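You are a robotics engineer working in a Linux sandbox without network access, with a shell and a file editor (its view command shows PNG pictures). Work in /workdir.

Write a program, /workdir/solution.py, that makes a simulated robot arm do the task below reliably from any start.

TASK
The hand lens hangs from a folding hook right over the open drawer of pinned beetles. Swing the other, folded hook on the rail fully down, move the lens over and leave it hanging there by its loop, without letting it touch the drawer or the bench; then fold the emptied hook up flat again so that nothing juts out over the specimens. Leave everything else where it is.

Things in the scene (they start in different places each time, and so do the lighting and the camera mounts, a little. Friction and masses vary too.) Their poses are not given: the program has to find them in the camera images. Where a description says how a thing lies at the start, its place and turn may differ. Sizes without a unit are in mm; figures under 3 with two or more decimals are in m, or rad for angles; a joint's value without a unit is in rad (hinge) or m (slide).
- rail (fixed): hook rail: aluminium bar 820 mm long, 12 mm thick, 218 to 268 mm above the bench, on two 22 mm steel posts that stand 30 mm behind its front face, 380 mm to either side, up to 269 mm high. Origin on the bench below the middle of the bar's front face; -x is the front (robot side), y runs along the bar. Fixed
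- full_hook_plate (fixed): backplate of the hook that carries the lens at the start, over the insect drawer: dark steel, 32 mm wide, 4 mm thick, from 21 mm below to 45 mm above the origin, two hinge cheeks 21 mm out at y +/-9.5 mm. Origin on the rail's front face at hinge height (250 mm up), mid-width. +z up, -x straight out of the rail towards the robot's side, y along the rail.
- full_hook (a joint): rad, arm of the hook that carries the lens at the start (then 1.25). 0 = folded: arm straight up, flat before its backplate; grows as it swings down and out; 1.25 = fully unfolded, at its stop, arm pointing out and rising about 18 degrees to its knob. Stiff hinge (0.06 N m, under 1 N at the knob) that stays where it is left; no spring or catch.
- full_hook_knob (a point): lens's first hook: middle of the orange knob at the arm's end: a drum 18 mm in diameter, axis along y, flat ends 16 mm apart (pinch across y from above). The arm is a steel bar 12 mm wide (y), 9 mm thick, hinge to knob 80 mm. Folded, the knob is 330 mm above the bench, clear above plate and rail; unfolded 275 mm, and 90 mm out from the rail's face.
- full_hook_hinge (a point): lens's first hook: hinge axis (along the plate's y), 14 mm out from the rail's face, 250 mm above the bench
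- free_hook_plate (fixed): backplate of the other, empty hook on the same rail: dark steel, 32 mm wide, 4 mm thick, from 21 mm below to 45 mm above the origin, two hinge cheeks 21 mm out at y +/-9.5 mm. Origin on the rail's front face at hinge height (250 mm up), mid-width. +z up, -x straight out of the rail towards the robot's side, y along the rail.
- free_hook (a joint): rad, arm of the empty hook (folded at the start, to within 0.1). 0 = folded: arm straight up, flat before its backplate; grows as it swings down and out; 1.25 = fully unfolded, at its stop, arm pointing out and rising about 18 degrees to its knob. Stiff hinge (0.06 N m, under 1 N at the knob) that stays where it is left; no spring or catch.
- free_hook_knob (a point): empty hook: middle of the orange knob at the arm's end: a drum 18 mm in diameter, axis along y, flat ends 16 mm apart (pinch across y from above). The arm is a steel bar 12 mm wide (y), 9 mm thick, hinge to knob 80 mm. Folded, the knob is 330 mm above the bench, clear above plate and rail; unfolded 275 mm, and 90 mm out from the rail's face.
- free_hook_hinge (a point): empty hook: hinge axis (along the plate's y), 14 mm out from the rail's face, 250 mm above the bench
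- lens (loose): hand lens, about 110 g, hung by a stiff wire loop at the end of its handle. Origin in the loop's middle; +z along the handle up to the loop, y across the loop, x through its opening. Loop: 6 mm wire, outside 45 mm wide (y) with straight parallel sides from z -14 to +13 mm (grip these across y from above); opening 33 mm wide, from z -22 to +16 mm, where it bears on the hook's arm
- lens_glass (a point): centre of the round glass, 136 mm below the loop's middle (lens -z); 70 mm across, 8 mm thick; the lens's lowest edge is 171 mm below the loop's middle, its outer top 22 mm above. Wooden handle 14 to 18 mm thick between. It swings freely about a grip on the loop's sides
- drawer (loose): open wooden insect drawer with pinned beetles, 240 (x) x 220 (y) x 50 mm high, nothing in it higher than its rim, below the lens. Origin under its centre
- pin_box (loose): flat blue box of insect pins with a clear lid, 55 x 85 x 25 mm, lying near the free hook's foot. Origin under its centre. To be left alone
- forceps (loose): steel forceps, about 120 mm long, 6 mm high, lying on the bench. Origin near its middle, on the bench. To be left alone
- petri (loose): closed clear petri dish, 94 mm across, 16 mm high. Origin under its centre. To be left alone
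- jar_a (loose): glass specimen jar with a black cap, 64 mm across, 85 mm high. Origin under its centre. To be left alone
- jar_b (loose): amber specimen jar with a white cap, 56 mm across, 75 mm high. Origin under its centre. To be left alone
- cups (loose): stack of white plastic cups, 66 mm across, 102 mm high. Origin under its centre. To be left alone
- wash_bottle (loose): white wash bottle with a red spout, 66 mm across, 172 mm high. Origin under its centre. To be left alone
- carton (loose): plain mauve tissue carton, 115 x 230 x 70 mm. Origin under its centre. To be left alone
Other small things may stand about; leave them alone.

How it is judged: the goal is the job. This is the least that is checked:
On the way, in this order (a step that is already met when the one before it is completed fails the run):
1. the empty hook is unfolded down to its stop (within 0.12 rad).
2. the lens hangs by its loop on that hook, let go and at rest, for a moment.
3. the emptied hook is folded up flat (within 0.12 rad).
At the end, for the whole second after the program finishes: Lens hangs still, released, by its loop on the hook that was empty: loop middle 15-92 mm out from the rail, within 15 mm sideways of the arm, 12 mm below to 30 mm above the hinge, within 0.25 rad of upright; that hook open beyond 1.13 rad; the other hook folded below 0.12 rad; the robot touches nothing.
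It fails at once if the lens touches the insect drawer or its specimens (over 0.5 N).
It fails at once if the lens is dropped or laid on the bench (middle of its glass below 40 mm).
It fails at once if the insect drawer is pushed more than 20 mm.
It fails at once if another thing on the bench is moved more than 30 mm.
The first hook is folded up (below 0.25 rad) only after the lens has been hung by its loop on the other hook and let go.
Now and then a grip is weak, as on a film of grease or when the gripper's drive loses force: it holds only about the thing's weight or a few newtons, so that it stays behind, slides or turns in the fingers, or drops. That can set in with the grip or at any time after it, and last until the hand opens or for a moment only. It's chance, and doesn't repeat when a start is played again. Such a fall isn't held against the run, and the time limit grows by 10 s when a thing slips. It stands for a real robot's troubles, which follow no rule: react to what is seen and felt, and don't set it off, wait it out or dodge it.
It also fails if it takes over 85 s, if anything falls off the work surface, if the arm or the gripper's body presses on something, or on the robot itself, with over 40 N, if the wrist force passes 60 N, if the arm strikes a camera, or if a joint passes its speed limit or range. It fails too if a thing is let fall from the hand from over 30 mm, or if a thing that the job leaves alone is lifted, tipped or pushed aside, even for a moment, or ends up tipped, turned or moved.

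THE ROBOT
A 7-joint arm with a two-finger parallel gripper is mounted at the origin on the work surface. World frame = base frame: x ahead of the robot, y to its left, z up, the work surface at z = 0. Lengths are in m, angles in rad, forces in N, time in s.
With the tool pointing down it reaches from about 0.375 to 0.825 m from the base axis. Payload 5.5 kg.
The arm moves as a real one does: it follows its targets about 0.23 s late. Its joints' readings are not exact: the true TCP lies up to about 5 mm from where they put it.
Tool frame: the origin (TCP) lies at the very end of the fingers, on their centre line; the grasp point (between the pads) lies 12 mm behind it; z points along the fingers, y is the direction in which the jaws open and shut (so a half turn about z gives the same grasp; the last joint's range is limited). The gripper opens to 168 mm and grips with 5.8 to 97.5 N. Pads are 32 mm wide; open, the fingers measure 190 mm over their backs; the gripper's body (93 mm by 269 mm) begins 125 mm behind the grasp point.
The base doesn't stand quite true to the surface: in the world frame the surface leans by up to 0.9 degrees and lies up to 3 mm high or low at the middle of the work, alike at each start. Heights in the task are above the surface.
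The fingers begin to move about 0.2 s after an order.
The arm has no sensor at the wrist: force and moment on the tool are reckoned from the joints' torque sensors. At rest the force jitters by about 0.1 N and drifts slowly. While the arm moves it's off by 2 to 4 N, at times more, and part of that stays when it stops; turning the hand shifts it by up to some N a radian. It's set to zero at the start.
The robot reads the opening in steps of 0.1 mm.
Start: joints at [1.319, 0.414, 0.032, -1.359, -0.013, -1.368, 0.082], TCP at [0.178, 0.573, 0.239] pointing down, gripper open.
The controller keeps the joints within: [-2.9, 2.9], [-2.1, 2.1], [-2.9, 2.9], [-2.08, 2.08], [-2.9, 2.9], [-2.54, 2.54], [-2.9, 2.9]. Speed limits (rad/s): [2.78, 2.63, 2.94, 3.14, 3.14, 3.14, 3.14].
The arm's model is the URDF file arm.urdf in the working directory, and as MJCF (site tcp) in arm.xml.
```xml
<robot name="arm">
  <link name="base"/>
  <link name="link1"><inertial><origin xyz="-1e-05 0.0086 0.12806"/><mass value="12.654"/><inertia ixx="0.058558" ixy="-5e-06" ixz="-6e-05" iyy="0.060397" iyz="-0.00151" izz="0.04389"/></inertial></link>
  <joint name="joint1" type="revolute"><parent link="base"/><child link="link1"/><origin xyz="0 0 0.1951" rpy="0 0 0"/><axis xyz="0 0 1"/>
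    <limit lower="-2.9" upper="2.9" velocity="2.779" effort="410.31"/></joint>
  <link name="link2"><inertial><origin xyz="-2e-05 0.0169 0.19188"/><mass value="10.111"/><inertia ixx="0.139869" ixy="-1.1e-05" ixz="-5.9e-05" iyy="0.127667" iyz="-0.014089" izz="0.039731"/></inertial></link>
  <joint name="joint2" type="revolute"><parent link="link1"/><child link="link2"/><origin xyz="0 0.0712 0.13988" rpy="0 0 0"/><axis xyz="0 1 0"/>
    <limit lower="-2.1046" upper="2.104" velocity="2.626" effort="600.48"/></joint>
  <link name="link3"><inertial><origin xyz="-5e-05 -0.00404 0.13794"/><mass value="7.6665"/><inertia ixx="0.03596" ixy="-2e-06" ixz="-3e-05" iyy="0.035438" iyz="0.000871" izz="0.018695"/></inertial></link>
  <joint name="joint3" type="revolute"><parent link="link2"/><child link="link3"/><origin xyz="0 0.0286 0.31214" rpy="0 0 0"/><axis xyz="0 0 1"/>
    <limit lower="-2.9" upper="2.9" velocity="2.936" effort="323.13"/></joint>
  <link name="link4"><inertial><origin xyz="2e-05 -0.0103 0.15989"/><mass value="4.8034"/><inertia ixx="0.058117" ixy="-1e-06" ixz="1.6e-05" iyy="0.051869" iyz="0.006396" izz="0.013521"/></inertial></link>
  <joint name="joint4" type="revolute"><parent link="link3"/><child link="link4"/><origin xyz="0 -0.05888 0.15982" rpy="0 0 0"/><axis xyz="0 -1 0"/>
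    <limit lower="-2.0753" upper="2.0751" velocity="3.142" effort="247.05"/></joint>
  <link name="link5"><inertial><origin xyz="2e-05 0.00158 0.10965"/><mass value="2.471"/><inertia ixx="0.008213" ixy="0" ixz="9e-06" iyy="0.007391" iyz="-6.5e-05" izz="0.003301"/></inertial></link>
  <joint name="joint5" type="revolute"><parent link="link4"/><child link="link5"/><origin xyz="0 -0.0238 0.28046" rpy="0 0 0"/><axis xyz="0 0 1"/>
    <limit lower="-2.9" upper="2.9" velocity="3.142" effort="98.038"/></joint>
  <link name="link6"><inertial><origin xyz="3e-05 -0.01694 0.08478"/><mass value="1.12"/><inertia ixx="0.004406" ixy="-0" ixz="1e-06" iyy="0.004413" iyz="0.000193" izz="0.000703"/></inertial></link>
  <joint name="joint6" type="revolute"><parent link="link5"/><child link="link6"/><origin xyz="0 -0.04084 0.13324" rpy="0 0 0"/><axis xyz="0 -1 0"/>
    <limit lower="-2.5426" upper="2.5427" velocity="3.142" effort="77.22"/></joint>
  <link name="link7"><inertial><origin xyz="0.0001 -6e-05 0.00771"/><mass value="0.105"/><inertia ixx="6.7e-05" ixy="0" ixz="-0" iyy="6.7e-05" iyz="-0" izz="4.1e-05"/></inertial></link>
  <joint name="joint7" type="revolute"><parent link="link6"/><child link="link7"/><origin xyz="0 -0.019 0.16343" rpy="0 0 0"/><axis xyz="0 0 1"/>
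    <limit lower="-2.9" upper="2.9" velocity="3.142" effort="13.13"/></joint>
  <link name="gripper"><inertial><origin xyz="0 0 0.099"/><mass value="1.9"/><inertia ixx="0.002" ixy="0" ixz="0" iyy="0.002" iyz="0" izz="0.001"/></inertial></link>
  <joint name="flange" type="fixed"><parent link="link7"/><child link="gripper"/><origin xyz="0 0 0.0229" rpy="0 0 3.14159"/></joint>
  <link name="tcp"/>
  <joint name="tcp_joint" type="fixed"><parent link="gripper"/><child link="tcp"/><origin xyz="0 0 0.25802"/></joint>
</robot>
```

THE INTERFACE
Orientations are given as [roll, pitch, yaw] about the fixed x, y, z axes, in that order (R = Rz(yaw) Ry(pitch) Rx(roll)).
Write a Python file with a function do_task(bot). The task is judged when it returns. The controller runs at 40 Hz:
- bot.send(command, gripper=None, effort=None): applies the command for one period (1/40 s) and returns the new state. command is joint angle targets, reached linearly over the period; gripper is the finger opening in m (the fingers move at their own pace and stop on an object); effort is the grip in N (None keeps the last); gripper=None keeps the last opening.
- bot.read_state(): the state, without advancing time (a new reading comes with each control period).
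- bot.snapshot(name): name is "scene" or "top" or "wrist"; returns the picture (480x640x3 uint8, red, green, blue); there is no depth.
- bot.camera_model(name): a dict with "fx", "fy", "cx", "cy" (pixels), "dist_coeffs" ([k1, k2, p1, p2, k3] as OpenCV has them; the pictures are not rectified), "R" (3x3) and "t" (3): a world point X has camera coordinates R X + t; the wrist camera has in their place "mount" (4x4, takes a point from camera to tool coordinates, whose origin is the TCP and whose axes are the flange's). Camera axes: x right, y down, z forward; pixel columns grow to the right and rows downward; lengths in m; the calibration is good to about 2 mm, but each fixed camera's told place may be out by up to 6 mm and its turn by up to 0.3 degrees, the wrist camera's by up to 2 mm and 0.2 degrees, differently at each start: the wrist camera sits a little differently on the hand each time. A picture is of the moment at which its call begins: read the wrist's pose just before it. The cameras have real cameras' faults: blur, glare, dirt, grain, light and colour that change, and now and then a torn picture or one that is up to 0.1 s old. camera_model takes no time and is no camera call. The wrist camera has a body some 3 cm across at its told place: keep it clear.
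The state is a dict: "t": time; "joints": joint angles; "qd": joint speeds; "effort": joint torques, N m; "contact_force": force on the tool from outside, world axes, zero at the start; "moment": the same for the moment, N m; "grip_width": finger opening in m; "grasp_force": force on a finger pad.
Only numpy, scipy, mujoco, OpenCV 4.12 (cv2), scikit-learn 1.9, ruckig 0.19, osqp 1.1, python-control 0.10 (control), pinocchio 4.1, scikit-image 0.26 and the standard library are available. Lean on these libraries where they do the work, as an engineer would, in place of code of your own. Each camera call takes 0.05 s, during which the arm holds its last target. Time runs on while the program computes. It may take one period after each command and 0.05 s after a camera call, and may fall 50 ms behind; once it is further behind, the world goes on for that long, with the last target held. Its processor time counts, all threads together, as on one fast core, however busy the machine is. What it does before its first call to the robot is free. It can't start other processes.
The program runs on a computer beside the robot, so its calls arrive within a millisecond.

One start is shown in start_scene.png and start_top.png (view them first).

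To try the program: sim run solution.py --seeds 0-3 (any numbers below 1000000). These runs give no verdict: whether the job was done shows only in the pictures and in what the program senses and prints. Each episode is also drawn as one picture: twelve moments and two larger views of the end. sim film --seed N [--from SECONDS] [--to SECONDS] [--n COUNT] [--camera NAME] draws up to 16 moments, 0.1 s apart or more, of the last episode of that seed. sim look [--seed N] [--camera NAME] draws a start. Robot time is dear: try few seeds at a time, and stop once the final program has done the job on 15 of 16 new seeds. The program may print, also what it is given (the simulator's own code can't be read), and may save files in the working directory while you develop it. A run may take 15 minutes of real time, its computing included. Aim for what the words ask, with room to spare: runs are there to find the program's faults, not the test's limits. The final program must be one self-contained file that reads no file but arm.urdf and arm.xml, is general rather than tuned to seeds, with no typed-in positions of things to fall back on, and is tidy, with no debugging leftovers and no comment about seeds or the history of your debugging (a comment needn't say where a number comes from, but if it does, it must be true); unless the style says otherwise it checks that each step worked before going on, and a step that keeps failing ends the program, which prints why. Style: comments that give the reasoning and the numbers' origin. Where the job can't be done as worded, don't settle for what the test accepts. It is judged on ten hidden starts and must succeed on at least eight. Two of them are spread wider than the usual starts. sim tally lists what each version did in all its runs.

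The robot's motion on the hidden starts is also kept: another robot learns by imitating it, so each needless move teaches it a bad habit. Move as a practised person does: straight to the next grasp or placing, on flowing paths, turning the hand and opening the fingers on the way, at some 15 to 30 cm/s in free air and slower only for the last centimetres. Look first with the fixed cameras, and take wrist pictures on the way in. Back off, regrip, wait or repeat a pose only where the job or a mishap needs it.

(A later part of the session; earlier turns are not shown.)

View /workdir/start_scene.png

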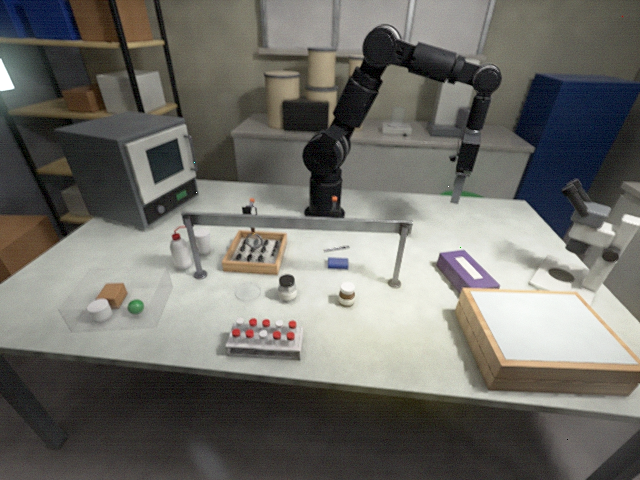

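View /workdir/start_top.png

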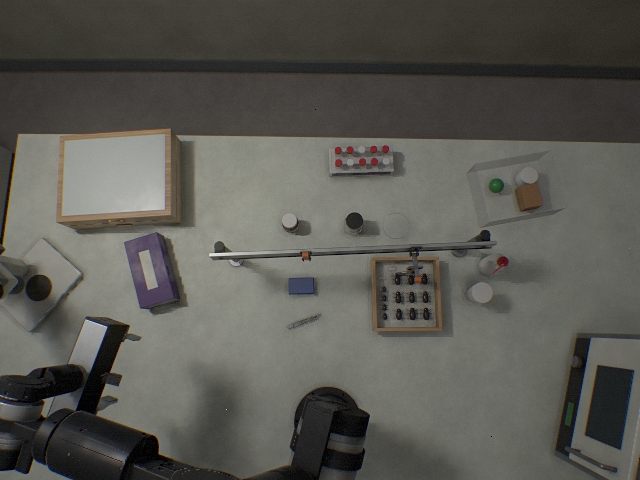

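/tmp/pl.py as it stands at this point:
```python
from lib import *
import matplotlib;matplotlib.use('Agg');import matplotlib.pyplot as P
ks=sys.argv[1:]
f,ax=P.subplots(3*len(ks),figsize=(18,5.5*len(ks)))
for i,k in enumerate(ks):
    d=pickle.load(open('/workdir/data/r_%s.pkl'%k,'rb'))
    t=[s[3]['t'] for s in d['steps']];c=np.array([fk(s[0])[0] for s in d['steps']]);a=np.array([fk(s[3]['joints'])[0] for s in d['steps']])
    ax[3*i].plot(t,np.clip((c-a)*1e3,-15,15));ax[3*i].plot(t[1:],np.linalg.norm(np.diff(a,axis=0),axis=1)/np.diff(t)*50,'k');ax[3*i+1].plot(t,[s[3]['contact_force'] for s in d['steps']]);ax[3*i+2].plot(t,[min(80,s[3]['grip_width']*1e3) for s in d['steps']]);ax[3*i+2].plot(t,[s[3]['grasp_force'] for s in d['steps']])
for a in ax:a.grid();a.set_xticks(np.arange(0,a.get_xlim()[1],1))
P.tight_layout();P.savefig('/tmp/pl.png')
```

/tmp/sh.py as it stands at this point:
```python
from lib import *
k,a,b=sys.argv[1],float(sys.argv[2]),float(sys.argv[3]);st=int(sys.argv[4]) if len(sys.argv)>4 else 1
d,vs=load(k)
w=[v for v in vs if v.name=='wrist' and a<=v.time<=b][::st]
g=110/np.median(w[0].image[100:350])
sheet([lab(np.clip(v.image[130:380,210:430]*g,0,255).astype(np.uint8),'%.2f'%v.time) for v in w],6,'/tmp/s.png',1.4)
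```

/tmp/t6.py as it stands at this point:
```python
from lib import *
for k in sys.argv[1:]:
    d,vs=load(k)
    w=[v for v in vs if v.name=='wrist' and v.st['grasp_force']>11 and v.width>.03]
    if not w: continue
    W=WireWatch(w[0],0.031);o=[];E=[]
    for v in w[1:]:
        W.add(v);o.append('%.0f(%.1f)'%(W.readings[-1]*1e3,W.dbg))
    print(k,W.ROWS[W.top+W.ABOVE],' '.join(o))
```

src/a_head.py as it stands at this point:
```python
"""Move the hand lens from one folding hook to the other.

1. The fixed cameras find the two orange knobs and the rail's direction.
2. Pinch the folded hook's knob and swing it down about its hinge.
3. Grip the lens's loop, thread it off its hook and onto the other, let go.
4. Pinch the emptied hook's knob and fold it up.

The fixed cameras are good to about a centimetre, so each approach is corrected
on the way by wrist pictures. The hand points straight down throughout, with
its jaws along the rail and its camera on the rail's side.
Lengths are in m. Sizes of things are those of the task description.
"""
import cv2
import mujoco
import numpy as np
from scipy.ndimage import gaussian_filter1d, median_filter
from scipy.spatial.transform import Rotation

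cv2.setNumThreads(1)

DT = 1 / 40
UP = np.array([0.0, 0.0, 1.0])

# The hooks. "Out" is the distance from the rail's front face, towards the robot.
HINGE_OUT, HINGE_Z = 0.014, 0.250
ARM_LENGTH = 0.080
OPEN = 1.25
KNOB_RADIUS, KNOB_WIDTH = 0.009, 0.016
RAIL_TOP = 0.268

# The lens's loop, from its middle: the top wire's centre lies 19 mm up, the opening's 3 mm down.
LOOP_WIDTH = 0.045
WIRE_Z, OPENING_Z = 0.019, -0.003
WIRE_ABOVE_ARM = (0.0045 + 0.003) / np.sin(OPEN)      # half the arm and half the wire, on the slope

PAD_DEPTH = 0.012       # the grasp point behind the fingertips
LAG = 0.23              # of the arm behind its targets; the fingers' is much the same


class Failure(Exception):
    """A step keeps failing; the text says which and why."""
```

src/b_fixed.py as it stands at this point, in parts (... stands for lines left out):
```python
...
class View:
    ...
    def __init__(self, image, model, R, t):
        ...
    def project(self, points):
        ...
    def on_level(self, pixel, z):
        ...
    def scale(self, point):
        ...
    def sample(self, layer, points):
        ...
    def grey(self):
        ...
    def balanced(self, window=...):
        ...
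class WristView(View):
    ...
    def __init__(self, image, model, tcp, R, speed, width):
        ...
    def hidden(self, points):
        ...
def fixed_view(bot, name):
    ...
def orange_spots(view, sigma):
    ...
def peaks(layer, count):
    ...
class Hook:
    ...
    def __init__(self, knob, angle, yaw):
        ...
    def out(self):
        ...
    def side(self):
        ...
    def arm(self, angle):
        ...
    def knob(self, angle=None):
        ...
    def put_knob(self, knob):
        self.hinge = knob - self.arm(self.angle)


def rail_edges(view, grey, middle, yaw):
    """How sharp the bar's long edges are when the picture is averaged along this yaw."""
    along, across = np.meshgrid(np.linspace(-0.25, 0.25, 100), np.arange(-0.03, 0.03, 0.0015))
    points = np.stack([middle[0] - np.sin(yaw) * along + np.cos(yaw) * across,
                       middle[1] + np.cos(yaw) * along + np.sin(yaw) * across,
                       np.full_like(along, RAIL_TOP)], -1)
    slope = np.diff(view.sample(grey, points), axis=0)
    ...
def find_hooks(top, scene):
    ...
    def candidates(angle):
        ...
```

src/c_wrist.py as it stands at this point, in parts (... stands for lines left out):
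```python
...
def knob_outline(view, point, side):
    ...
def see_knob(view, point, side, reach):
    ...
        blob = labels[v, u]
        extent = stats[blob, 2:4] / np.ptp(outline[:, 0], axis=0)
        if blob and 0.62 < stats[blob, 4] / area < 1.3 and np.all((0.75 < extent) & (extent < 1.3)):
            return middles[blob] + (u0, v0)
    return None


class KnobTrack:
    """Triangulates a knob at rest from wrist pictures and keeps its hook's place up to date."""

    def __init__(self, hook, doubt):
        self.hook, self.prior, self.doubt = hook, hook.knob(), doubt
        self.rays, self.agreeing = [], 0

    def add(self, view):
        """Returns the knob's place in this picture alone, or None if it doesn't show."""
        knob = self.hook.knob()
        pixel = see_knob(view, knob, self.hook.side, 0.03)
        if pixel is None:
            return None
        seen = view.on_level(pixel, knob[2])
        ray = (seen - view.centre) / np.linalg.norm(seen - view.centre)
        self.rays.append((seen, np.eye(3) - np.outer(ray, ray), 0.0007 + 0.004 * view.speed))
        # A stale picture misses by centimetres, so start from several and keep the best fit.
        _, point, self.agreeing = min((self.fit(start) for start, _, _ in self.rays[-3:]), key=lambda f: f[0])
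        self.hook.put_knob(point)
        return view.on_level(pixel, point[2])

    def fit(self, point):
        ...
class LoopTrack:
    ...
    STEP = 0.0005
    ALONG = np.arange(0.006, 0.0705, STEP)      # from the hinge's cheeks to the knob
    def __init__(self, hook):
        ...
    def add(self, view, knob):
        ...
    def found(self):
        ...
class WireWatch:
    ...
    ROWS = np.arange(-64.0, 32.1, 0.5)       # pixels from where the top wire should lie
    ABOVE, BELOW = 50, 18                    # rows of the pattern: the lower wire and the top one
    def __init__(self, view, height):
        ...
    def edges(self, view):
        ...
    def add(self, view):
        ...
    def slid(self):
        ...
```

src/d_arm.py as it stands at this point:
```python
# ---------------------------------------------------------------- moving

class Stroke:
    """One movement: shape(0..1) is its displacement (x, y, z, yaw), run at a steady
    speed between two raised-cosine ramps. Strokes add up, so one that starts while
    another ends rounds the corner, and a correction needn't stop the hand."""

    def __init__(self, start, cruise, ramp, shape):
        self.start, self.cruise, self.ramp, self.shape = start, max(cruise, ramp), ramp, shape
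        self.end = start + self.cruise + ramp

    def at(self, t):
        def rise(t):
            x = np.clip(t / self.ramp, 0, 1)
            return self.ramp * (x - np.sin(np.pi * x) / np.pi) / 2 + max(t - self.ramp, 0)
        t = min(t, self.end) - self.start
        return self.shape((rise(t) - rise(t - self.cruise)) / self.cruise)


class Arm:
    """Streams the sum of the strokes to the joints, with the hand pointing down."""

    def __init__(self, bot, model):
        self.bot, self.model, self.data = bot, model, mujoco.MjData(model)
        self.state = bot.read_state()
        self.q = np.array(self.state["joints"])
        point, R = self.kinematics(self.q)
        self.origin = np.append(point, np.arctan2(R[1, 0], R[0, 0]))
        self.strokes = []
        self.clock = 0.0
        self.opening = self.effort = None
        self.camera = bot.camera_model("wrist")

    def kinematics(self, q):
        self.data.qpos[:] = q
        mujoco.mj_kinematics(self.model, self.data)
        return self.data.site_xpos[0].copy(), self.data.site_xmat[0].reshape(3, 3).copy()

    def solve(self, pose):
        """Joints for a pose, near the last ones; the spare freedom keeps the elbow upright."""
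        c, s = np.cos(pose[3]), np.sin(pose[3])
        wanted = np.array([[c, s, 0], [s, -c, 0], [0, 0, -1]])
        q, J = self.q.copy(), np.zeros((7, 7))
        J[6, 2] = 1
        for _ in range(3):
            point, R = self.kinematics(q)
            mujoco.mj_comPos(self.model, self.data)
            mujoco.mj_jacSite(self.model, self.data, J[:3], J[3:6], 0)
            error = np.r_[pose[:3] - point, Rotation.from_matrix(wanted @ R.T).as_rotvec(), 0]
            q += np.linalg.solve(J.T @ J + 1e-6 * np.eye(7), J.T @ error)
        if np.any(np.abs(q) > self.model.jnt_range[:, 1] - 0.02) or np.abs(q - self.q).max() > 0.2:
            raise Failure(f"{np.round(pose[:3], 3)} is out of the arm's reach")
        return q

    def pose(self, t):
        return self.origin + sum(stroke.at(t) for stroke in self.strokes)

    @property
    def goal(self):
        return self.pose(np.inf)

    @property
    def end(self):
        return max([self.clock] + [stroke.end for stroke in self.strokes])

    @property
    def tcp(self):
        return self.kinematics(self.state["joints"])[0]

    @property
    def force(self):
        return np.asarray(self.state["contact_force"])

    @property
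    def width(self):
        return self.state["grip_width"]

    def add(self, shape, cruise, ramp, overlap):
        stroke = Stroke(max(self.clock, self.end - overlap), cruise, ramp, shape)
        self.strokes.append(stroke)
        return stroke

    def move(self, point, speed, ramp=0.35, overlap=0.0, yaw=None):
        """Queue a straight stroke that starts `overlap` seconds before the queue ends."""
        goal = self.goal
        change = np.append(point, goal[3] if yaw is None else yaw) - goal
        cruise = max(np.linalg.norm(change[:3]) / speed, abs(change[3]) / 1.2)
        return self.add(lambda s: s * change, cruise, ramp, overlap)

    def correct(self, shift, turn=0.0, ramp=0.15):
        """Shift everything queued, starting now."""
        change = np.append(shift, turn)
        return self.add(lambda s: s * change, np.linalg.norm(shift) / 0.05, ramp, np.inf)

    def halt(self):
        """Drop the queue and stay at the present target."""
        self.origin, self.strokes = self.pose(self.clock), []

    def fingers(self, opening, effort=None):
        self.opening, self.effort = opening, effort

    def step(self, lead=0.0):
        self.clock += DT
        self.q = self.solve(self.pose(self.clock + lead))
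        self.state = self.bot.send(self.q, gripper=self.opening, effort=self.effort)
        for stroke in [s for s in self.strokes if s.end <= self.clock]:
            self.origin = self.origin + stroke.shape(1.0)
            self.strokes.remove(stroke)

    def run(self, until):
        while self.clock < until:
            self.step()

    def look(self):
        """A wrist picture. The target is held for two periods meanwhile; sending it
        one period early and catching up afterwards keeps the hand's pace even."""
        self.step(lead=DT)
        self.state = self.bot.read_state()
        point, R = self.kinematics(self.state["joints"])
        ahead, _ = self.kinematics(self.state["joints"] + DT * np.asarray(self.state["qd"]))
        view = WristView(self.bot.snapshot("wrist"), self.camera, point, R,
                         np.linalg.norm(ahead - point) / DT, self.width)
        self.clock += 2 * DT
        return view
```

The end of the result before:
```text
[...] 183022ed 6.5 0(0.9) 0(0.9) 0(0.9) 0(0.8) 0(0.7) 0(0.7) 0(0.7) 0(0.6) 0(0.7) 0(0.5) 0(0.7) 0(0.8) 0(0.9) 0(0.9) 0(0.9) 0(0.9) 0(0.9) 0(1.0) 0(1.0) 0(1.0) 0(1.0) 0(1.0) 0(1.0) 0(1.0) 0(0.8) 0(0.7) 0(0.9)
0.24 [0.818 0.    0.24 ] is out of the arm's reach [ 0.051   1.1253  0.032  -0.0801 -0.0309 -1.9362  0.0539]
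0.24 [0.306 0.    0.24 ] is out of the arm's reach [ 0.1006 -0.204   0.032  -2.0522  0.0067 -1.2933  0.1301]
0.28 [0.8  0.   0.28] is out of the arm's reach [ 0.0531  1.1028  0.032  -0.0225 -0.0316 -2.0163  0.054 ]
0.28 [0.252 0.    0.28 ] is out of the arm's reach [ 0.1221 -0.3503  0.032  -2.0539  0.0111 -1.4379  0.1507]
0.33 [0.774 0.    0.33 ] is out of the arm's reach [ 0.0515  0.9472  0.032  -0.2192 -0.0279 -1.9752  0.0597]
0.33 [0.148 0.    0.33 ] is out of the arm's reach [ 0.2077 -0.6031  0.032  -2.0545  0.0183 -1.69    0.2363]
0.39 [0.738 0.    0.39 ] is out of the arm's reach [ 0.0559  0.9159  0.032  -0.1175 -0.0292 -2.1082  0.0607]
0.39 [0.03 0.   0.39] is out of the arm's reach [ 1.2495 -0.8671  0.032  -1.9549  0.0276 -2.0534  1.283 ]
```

```bash
cd /workdir; python - <<'E'
p='/workdir/src/a_head.py';s=open(p).read()
s=s.replace('''PAD_DEPTH = 0.012       # the grasp point behind the fingertips
LAG = 0.23              # of the arm behind its targets; the fingers' is much the same
''','')
s+='''class Mishap(Exception):
    """One try at a step went wrong; it can be tried again."""


class Bump(Mishap):
    """The hand met something where the way should have been clear."""


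'''
open(p,'w').write(s)

p='/workdir/src/b_fixed.py';s=open(p).read()
s=s.replace('''        self.hinge = knob - self.arm(self.angle)
''','''        self.hinge = knob - self.arm(self.angle)

    def axis(self, along):
        """The point on the unfolded arm's centre line, or beyond it, this far from the hinge."""
        return self.hinge + self.arm(OPEN) * along / ARM_LENGTH

    def along(self, point):
        """The inverse of axis(), for a point at any height."""
        return (point - self.hinge) @ self.out / np.sin(OPEN)
''')
open(p,'w').write(s)

p='/workdir/src/c_wrist.py';s=open(p).read()
s=s.replace('''        self.hook.put_knob(point)
        return view.on_level(pixel, point[2])''','''        if self.agreeing >= 2:
            self.hook.put_knob(point)
        return view.on_level(pixel, point[2])''')
s=s.replace('''class KnobTrack:''','''def orange_at(view, point):
    """Whether the picture is knob-coloured where this point shows."""
    u, v = np.round(view.project(point)).astype(int)
    if not (6 <= u < 634 and 6 <= v < 474):
        return False
    r, g, _ = view.balanced((slice(v - 6, v + 7), slice(u - 6, u + 7))).mean(axis=(0, 1))
    return (r - g) / (r + g + 0.1) > 0.07


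def see_angle(view, hook):
    """The angle of a hook whose hinge is known, from its knob's place on the arc, or None."""
    angles = np.linspace(0, OPEN, 51)
    arc = view.project([hook.knob(angle) for angle in angles])
    for guess in angles[::10]:
        pixel = see_knob(view, hook.knob(guess), hook.side, 0.012)
        if pixel is not None:
            return angles[np.argmin(np.linalg.norm(arc - pixel, axis=1))]
    return None


class KnobTrack:''')
open(p,'w').write(s)

p='/workdir/src/d_arm.py';s=open(p).read()
s=s.replace('''        wanted = np.array([[c, s, 0], [s, -c, 0], [0, 0, -1]])
''','''        # The arm is straight when its wrist (0.444 above the fingertips) is 0.886 from the shoulder
        # (0.335 up). Past 0.85 the hand leans about its jaw axis, which brings the wrist back in.
        stretch = np.linalg.norm(pose[:3] + (0.444 - 0.335) * UP) - 0.85
        lean = 0.01 * np.logaddexp(0, stretch / 0.01) / 0.35
        wanted = np.array([[c, s, 0], [s, -c, 0], [0, 0, -1]]) @ Rotation.from_rotvec([0, lean, 0]).as_matrix()
''')
s=s.replace('''        self.camera = bot''','''        self.drift = np.zeros(3)       # what the force reading shows with nothing touched
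        self.guard = None              # a force beyond this raises Bump
        self.camera = bot''')
s=s.replace('''        return np.asarray(self.state["contact_force"])''','''        return np.asarray(self.state["contact_force"]) - self.drift''')
a=s.index("    def halt(");b=s.index("    def fingers")
s=s[:a]+'''    def halt(self):
        """Drop the queue and stop. The target runs ahead of the hand, so it is drawn back to the hand."""
        self.origin, self.strokes = self.pose(self.clock), []
        back = np.append(self.tcp - self.origin[:3], 0)
        self.add(lambda s: s * back, np.linalg.norm(back) / 0.5, DT, 0)

'''+s[b:]
s=s.replace('''            self.strokes.remove(stroke)
''','''            self.strokes.remove(stroke)
        if self.guard is not None:
            if np.linalg.norm(self.force) > self.guard:
                self.halt()
                self.guard = None
                raise Bump(f"met {np.linalg.norm(self.force):.0f} N at {np.round(self.tcp, 3)}")
            self.drift = self.drift + self.force * DT / 0.7
''')
s=s.replace('''    def look(self):''','''    def arrive(self, tolerance):
        """Finish the queue and give the lagging hand up to 0.6 s to come this close."""
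        self.run(self.end)
        deadline = self.clock + 0.6
        while np.linalg.norm(self.tcp - self.goal[:3]) > tolerance and self.clock < deadline:
            self.step()

    def look(self):''')
open(p,'w').write(s)
E
cat > src/e_task.py <<'E'
# ---------------------------------------------------------------- the job

TRIES = 4
TRAVEL_SPEED = 0.27
FREE_GUARD = 10.0            # N; in motion the reading alone is off by up to 4
KNOB_OPENING = 0.046         # 15 mm of room on either side of the knob,
LOOP_OPENING = 0.075         # and of the loop
KNOB_EFFORT = 6.0            # the hinge needs under 1 N, and the knob must turn between the pads
LOOP_EFFORT = 15.0           # ample for a lens of 1.1 N
KNOB_DEPTH = 0.010           # fingertips below the knob's middle,
WIRE_DEPTH = WIRE_Z + 0.014  # and below the top wire: at the lower end of the loop's straight sides
HANG_ALONG = 0.046           # mid-arm, where the knob still shows beside the gripper's body
CLEAR_ALONG = 0.135          # the loop is free of the knob at 0.092; the rest is room to round the corner


def LOG(arm,*a): print('%.2f'%arm.state['t'],*a)
class Job:
    def __init__(self, arm, free, full):
        self.arm, self.free, self.full = arm, free, full
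        self.full_track = KnobTrack(full, 0.012)
        self.free_track = KnobTrack(free, 0.012)
        self.loop = LoopTrack(full)

    def run(self):
        self.persist("unfolding the empty hook", self.unfold)
        self.persist("moving the lens", self.move_lens)
        self.persist("folding the emptied hook", self.fold)

    def persist(self, name, step):
        for attempt in range(TRIES):
            try:
                return step(attempt > 0)
            except Mishap as mishap:
                print(f"{self.arm.state['t']:.1f} s, {name}: {mishap}")
        raise Failure(f"{name} went wrong {TRIES} times")

    # -- ways of moving

    def follow(self, until, see, target=None, pause=0.07):
        """Run the queue, pass wrist pictures to `see`, and keep the queue's end on target()."""
        arm = self.arm
        while arm.clock < until:
            see(arm.look())
            if target is not None:
                shift = target() - arm.goal[:3]
                if np.linalg.norm(shift) > 0.0006:
                    arm.correct(shift)
            arm.run(min(arm.clock + pause, until))

    def go_over(self, point, yaw):
        """Queue the way to a point above the hooks: up first, and across as soon as that is under way."""
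        arm = self.arm
        arm.guard = FREE_GUARD
        overlap = 0.4
        if point[2] - arm.goal[2] > 0.01:
            rise = arm.move(np.append(arm.goal[:2], point[2]), 0.2)
            overlap = rise.end - rise.start - 0.22
        if np.linalg.norm(point - arm.goal[:3]) > 0.005:
            arm.move(point, TRAVEL_SPEED, ramp=0.5, overlap=overlap, yaw=yaw)

    def descend(self, target, height, opening, see, sure, what):
        """Come in over target() and down on it, correcting by pictures all the way."""
        arm = self.arm
        self.go_over(target() + height * UP, self.full.yaw)
        arm.fingers(opening)
        arm.run(arm.end - 1.6)
        self.follow(arm.end - 0.45, see, lambda: target() + height * UP)
        down = arm.move(target(), 0.13, overlap=0.4)
        # At this point the fingertips are still above the thing.
        self.follow(down.start + 0.45, see, target)
        if not sure():
            arm.halt()
            raise Mishap(f"the wrist camera doesn't show the {what}")
        self.follow(down.end - 0.1, see, target)
        arm.arrive(0.005)

    def grip(self, effort, size, what):
        arm = self.arm
        arm.guard = None
        arm.fingers(0.0, effort)
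        deadline = arm.clock + 1.0
        while arm.state["grasp_force"] < 0.5 * effort and arm.clock < deadline:
            arm.step()
        arm.step()
        arm.step()
        LOG(arm,'grip',arm.width,arm.state['grasp_force'],arm.force)
        if abs(arm.width - size) > 0.007:
            width = arm.width
            self.release(size + 0.03)
            raise Mishap(f"the fingers closed to {1000 * width:.0f} mm, which isn't the {what}")

    def release(self, opening):
        """Open, and wait until the pads are off, so that nothing is dragged along."""
        arm = self.arm
        arm.guard = None
        width, deadline = arm.width, arm.clock + 0.6
        arm.fingers(opening)
        while arm.width < min(max(width, KNOB_WIDTH) + 0.001, opening - 0.005) and arm.clock < deadline:
            arm.step()
        arm.step()

    # -- the hooks

    def swing(self, hook, track, stop):
        """Pinch the knob and lead it round its hinge to a stop."""
        arm = self.arm
        self.descend(lambda: hook.knob() - KNOB_DEPTH * UP, 0.06, KNOB_OPENING,
                     track.add, lambda: track.agreeing >= 2, "knob")
        LOG(arm,'knob',hook.knob()-track.prior,track.agreeing,len(track.rays),hook.angle)
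        self.grip(KNOB_EFFORT, KNOB_WIDTH, "knob")

        # The knob rolls back between the pads, by up to 0.08 rad of the swing in trials.
        # So aim past the stop: there the light pinch just slides.
        first, sense = hook.angle, (1 if stop else -1)
        sweep = stop + 0.14 * sense - first
        arc = arm.add(lambda s: np.append(hook.arm(first + s * sweep) - hook.arm(first), 0),
                      abs(sweep) * ARM_LENGTH / 0.1, 0.4, 0)
        while arm.clock < arc.end + 0.35:
            arm.step()
            lever = arm.tcp + KNOB_DEPTH * UP - hook.hinge
            angle = np.arctan2(lever @ hook.out, lever[2])
            # Give way to forces along the arm and the hinge, which do no work. The gain is
            # low because the arm is stiff and answers 0.23 s late.
            for direction in (hook.side, hook.arm(angle) / ARM_LENGTH):
                load = arm.force @ direction
                arm.origin[:3] += direction * (load - np.clip(load, -1.5, 1.5)) * 0.0003 * DT
            resistance = -sense * arm.force @ hook.arm(angle + np.pi / 2) / ARM_LENGTH
            if (sense * (angle - stop) > 0 and resistance > 5) or arm.width < 0.008:
                break
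        LOG(arm,'swung %.3f res %.1f'%(angle,resistance),arm.width,arm.force)
        arm.halt()
        self.release(KNOB_OPENING)
        hook.angle = stop

    def check_swing(self, hook, until, see):
        """While the hand leaves, see that the knob is at its stop. Returns the knob's new track."""
        hinge, track = hook.hinge, KnobTrack(hook, 0.006)
        self.follow(until, lambda view: (track.add(view), see(view)))
        lever = hook.knob() - hinge
        angle = np.arctan2(lever @ hook.out, lever[2])
        LOG(self.arm,'check %.3f'%angle,track.agreeing,len(track.rays),hook.knob()-track.prior)
        # Folded is the smallest angle and unfolded the largest; going past is measuring error.
        short = OPEN - angle if hook.angle else angle
        if track.agreeing < 2 or short > 0.07:
            hook.hinge = hinge
            raise Mishap("the knob isn't seen at its stop")
        return track

    def find_again(self, hook):
        """After a mishap: look down on a hook for its angle. Returns a new track of its knob."""
        arm = self.arm
        arm.fingers(KNOB_OPENING)
        self.go_over(hook.hinge + 0.04 * hook.out + 0.13 * UP, hook.yaw)
        arm.arrive(0.005)
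        for _ in range(4):
            angle = see_angle(arm.look(), hook)
            if angle is not None:
                hook.angle = angle
                break
        return KnobTrack(hook, 0.012)

    def unfold(self, again):
        free = self.free
        self.swing(free, self.find_again(free) if again else self.free_track, OPEN)
        self.go_over(self.loop_grasp() + 0.085 * UP, free.yaw)
        self.arm.fingers(LOOP_OPENING)
        self.free_track = self.check_swing(free, min(self.arm.clock + 1.2, self.arm.end - 0.45), self.see_loop)

    def fold(self, again):
        arm, full = self.arm, self.full
        self.swing(full, self.find_again(full) if again else self.full_track, 0.0)
        self.go_over(arm.goal[:3] + 0.05 * UP, full.yaw)
        self.check_swing(full, arm.end + 0.1, lambda view: None)
        arm.arrive(0.002)

    # -- the lens

    def see_loop(self, view):
        knob = self.full_track.add(view)
        if knob is not None:
            self.loop.add(view, knob)

    def loop_grasp(self):
        """Until the loop is seen, head for mid-arm. The 32 mm pads keep clear of the rail."""
        along = self.loop.found() or ARM_LENGTH / 2
        return self.full.axis(along) + (WIRE_ABOVE_ARM - WIRE_DEPTH) * UP

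    def move_lens(self, again):
        arm, free, full = self.arm, self.free, self.full
        if again:
            self.loop = LoopTrack(full)
            arm.fingers(LOOP_OPENING)
            self.go_over(self.loop_grasp() + 0.085 * UP, full.yaw)
            self.follow(arm.end + 0.3, self.see_loop)
        self.descend(self.loop_grasp, 0.085, LOOP_OPENING, self.see_loop,
                     lambda: self.loop.found() is not None, "loop on its hook")
        LOG(arm,'loop',self.loop.found(),self.loop.dbg,len(self.loop.profiles),full.knob()-self.full_track.prior,self.full_track.agreeing)
        self.grip(LOOP_EFFORT, LOOP_WIDTH, "loop")
        wire = WireWatch(arm.look(), WIRE_DEPTH)
        self.take_off(wire)
        self.hang(wire)

        # On the way to the emptied hook, see that the lens has stayed on the other.
        self.go_over(full.knob() + (0.06 - KNOB_DEPTH) * UP, full.yaw)
        hung = LoopTrack(free)

        def see(view):
            self.full_track.add(view)
            knob = self.free_track.add(view)
            if knob is not None:
                hung.add(view, knob)

        self.follow(arm.clock + 0.9, see, pause=0.025)
        if hung.found() is None:
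            self.go_over(free.axis(HANG_ALONG) + 0.06 * UP, free.yaw)
            self.follow(arm.end + 0.8, see)
        LOG(arm,'hung',hung.found(),getattr(hung,'dbg',0),len(hung.profiles))
        if hung.found() is None:
            raise Failure("the lens isn't seen on the new hook, so the other is left unfolded")

    @staticmethod
    def threaded(hook, along, wire):
        """Where the fingertips put the middle of the loop's opening on the arm's centre line."""
        return hook.axis(along) + (WIRE_Z - OPENING_Z - WIRE_DEPTH + wire.slid) * UP

    def holding(self):
        return self.arm.width > LOOP_WIDTH - 0.02

    def take_off(self, wire):
        """Lift the loop clear of the arm and draw it out over the knob. If it slips while
        the arm is still under it, put it back, to grip it afresh."""
        arm, full = self.arm, self.full
        start = arm.goal[:3]
        arm.move(self.threaded(full, full.along(start), wire), 0.05, ramp=0.25)
        out = arm.move(self.threaded(full, CLEAR_ALONG, wire), 0.13, ramp=0.4, overlap=0.2)
        while arm.clock < out.end - 0.5:
            wire.add(arm.look())
            if wire.slid > 0.004 or not self.holding():
                arm.halt()
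                arm.move(start + (wire.slid * UP if self.holding() else arm.goal[:3] - start), 0.06, ramp=0.2)
                arm.arrive(0.003)
                self.release(LOOP_OPENING)
                raise Mishap("the loop slipped in the fingers")

    def hang(self, wire):
        """Carry the loop along the rail, thread it over the other knob, set it down and let go."""
        arm, free = self.arm, self.free
        through = False

        def see(view):
            nonlocal through
            wire.add(view)
            if free.along(view.tcp) > 0.115:        # nearer, the loop and the lens get in the way
                self.free_track.add(view)
            elif free.along(view.tcp) < 0.06 and abs((view.tcp - free.hinge) @ free.side) < 0.02:
                through = through or orange_at(view, free.knob())
            if wire.slid > 0.003:
                arm.fingers(0.0, 2 * LOOP_EFFORT)
            if not self.holding() and not through:
                arm.halt()
                raise Failure("the lens has dropped out of the fingers")

        def ahead():
            return self.threaded(free, CLEAR_ALONG, wire)

        def inside():
            return self.threaded(free, HANG_ALONG, wire)

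        arm.move(ahead(), 0.25, ramp=0.6, overlap=0.45)
        arm.guard = FREE_GUARD
        for attempt in range(TRIES):
            try:
                self.follow(arm.end - 0.35, see, ahead)
                arm.move(inside(), 0.11, ramp=0.4, overlap=0.3)
                self.follow(arm.end - 0.3, see, inside, pause=0.025)
                # The top wire comes to rest 1 mm lower than reckoned, to be sure it touches.
                arm.move(inside() - (WIRE_Z - OPENING_Z - WIRE_ABOVE_ARM + 0.001) * UP, 0.04, ramp=0.25, overlap=0.15)
                self.follow(arm.end, see, pause=0.025)
                arm.arrive(0.002)
            except Bump as bump:
                print(f"{arm.state['t']:.1f} s, hanging the lens: {bump}")
                see(arm.look())
            LOG(arm,'down',through,arm.force,arm.width,np.round(np.array(wire.readings)*1e3).astype(int),free.knob()-self.free_track.prior)
            if through:
                return self.release(LOOP_OPENING)
            arm.move(self.threaded(free, free.along(arm.goal[:3]), wire), 0.05, ramp=0.25)
            arm.move(ahead(), 0.1, overlap=0.15)
            self.follow(arm.end + 0.3, see, ahead)
            arm.guard = FREE_GUARD
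        raise Failure("the loop doesn't go over the knob")


def do_task(bot):
    np.set_printoptions(precision=4,suppress=True,linewidth=200)
    arm = Arm(bot, mujoco.MjModel.from_xml_path("arm.xml"))
    try:
        for _ in range(TRIES):
            hooks = find_hooks(fixed_view(bot, "top"), fixed_view(bot, "scene"))
            if hooks:
                break
        else:
            raise Failure("the fixed cameras don't show both hooks on the rail")
        Job(arm, *hooks).run()
    except Failure as failure:
        print(f"Stopped: {failure}")
E
cat src/[a-z]_*.py src/logwrap.py > dev.py; sim run dev.py --seeds 6-9
```

```text
seed 6: ran (22.7 s, 0.2 s of it while the program computed)
  peaks (forces smoothed over 0.04 s; joint_speed as a share of its limit): {'wrist_N': 12.23, 'joint_speed': 0.26}
  printed:
    4.70 knob [-0.0022  0.0001  0.0045] 8 8 0.0868797329803056
    5.15 grip 0.01605 5.9996547549963 [-0.1559  3.7475  3.2865]
    6.70 swung 1.349 res 8.3 0.01605 [-1.6272 -0.4393  8.9021]
    8.15 check 1.262 6 7 [-0.0012  0.0009 -0.0006]
    9.95 loop 0.04200000000000003 (np.float32(0.24435312), np.float32(0.007968347)) 7 [ 0.0009 -0.0007  0.0007] 8
    10.40 grip 0.044405 14.995272606611252 [ 0.1457 -0.2372  1.1533]
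    15.10 down True [0.3057 0.3655 0.4537] 0.044405 [0 0 0 0 0 0 0 0 0 0 0 0 0 0 0 0 0 0 0 0 0 0 0 0 0 0 0 0 0 0 0 0 0 0 0 0 0 0 0 0 0 0 0 0 0 0] [-0.0002  0.0006  0.0026]
    16.25 hung 0.04450000000000003 (np.float32(0.2588283), np.float32(0.010036153)) 8
    18.00 knob [ 0.002  -0.001   0.0023] 16 17 1.25
    18.45 grip 0.01605 5.994308888912201 [ 1.6387 -4.9054  4.1362]
    20.10 swung -0.090 res 6.9 0.016157 [-6.7061 -3.3712  4.0063]
    21.12 check -0.018 6 6 [ 0.0014 -0.0009  0.0001]
    data/r_3d4946fd.pkl
seed 7: ran (21.11 s, 0.23 s of it while the program computed)
  peaks (forces smoothed over 0.04 s; joint_speed as a share of its limit): {'wrist_N': 12.76, 'joint_speed': 0.18}
  printed:
    3.34 knob [ 0.0052 -0.0021  0.0007] 9 9 0.07039450542300754
    3.79 grip 0.01605 6.000363752245903 [-1.1932 -1.0511  3.2887]
    5.42 swung 1.350 res 6.3 0.01605 [0.1658 1.4055 6.4343]
    6.87 check 1.250 7 7 [-0.0025  0.001   0.0008]
    8.52 loop 0.04350000000000003 (np.float32(0.27581692), np.float32(0.009041431)) 7 [-0.0036  0.0009 -0.    ] 8
    8.97 grip 0.044405 14.974558544636238 [ 0.0276 -1.9543  1.4516]
    13.64 down True [0.0713 0.2539 0.4874] 0.044405 [0 0 0 0 0 0 0 0 0 0 0 0 0 0 0 0 0 0 0 0 0 0 0 0 0 0 0 0 0 0 0 0 0 0 0 0 0 0 0 0 0 0 0 0 0 0] [-0.0025  0.001   0.0009]
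    14.79 hung 0.04300000000000003 (np.float32(0.28514513), np.float32(0.007870347)) 8
    16.49 knob [-0.0027  0.0008  0.0013] 16 16 1.25
    16.92 grip 0.016585 5.9776416420936584 [ -1.0446 -12.2908   1.9941]
    18.54 swung -0.113 res 7.1 0.01605 [-6.9881 -3.9578  5.5839]
    19.57 check -0.018 6 6 [ 0.0014 -0.0006  0.0006]
    data/r_2eb8fe3d.pkl
seed 8: ran (22.07 s, 0.12 s of it while the program computed)
  peaks (forces smoothed over 0.04 s; joint_speed as a share of its limit): {'wrist_N': 14.1, 'joint_speed': 0.24}
  printed:
    4.70 knob [-0.0037  0.002   0.0033] 8 8 0.06255646577208367
    5.15 grip 0.015943 6.001274809241295 [0.0315 1.126  2.7279]
    6.65 swung 1.318 res 7.5 0.01605 [-0.3107 -2.962   7.8631]
    8.10 check 1.247 6 7 [0.0003 0.0005 0.0001]
    9.53 loop 0.036500000000000025 (np.float32(0.21439563), np.float32(0.0061877617)) 7 [-0.0027  0.0006  0.    ] 7
    9.97 grip 0.044405 14.974831379945996 [-0.4199 -0.2844  2.451 ]
    14.50 down True [ 0.9316  0.19   -0.3295] 0.044405 [ 0  0  0  0  0  0  0  0  0  0  0  0  0  0  0  0  0  0 -1 -1 -1 -1 -1 -1 -1 -1 -1 -1 -1 -1 -1 -1 -1 -1 -1 -1 -1 -1 -1 -1 -1 -1 -1 -1 -1 -1] [0.0013 0.0002 0.0029]
    15.65 hung 0.045500000000000033 (np.float32(0.30162656), np.float32(0.007958807)) 8
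    17.18 knob [-0.002   0.0004  0.0009] 13 15 1.25
    17.60 grip 0.016478 5.703476071357727 [  3.3118 -11.073    3.0079]
    19.48 swung -0.132 res 1.1 0.01605 [-3.256  10.1942 -7.6718]
    20.50 check -0.012 6 6 [0.001  0.0002 0.0008]
    data/r_51510c59.pkl
seed 9: ran (26.1 s, 0.15 s of it while the program computed)
  peaks (forces smoothed over 0.04 s; joint_speed as a share of its limit): {'wrist_N': 14.8, 'joint_speed': 0.24}
  printed:
    4.28 knob [-0.0075 -0.0059  0.0022] 9 9 0.09558943726400804
    4.73 grip 0.016157 5.981305092573166 [-3.3031 12.0495  8.4695]
    6.21 swung 1.315 res 9.1 0.01605 [-0.772  -2.2332  9.6465]
    7.66 check 1.241 7 7 [-0.0008  0.      0.001 ]
    9.31 loop 0.037000000000000026 (np.float32(0.15045692), np.float32(0.009288641)) 7 [-0.0074 -0.0052  0.0007] 8
    9.76 grip 0.044405 14.975680932984687 [-0.4503  0.5693  3.737 ]
    10.9 s, moving the lens: the loop slipped in the fingers
    13.11 loop 0.035000000000000024 (np.float32(0.16103023), np.float32(0.0116607705)) 13 [-0.0083 -0.0053 -0.0002] 21
    13.56 grip 0.04387 14.81325529050082 [-0.7713  0.2042  2.7628]
    18.31 down True [0.1796 0.3854 0.5832] 0.04387 [0 0 0 0 0 0 0 0 0 0 0 0 0 0 0 0 0 0 0 0 0 0 0 0 0 0 0 0 0 0 0 0 0 0 0 0 0 0 0 0 0 0 0 0 0 0 0] [-0.0005 -0.0001  0.0025]
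    19.48 hung 0.04450000000000003 (np.float32(0.1391864), np.float32(0.010432998)) 8
    21.18 knob [-0.0076 -0.0052  0.0008] 28 28 1.25
    21.63 grip 0.01605 5.996685102581978 [ 2.3972 -3.2893  3.5879]
    23.51 swung -0.118 res 2.4 0.01605 [-4.5058  9.0795 -9.1336]
    24.53 check -0.015 6 6 [ 0.0012 -0.      0.0006]
    data/r_5b85cd37.pkl
seed 6 drawn, picture: /workdir/pics/film_30_6.png
seed 7 drawn, picture: /workdir/pics/film_30_7.png
seed 8 drawn, picture: /workdir/pics/film_30_8.png
seed 9 drawn, picture: /workdir/pics/film_30_9.png
4 run
```

```bash
cd /workdir; python /tmp/pl.py 51510c59 5b85cd37; python /tmp/sh.py 5b85cd37 9.7 12.3; python /tmp/t6.py 5b85cd37
```

View /tmp/pl.png

View /tmp/s.png

```text
5b85cd37 9.5 0(1.0) 8(0.5) 5(0.5) 5(0.7) 5(0.8) 5(0.9) 5(0.9) 5(1.0) 5(0.9) 5(0.9) 5(0.9) 5(0.9) 5(0.9) 5(0.9) 5(0.9) 5(0.8) 5(0.8) 5(0.7) 5(0.5) 5(0.7) 5(0.9) 5(0.9) 5(1.0) 5(1.0) 5(1.0) 5(1.0) 5(1.0) 5(1.0) 5(1.0) 5(1.0) 5(1.0) 5(1.0) 5(1.0) 5(1.0) 5(1.0) 5(1.0) 5(1.0) 5(0.9) 5(0.8) 5(0.6) 5(0.7) 5(0.8) 5(0.8) 5(0.9) 5(0.9) 5(0.9) 5(1.0)
```

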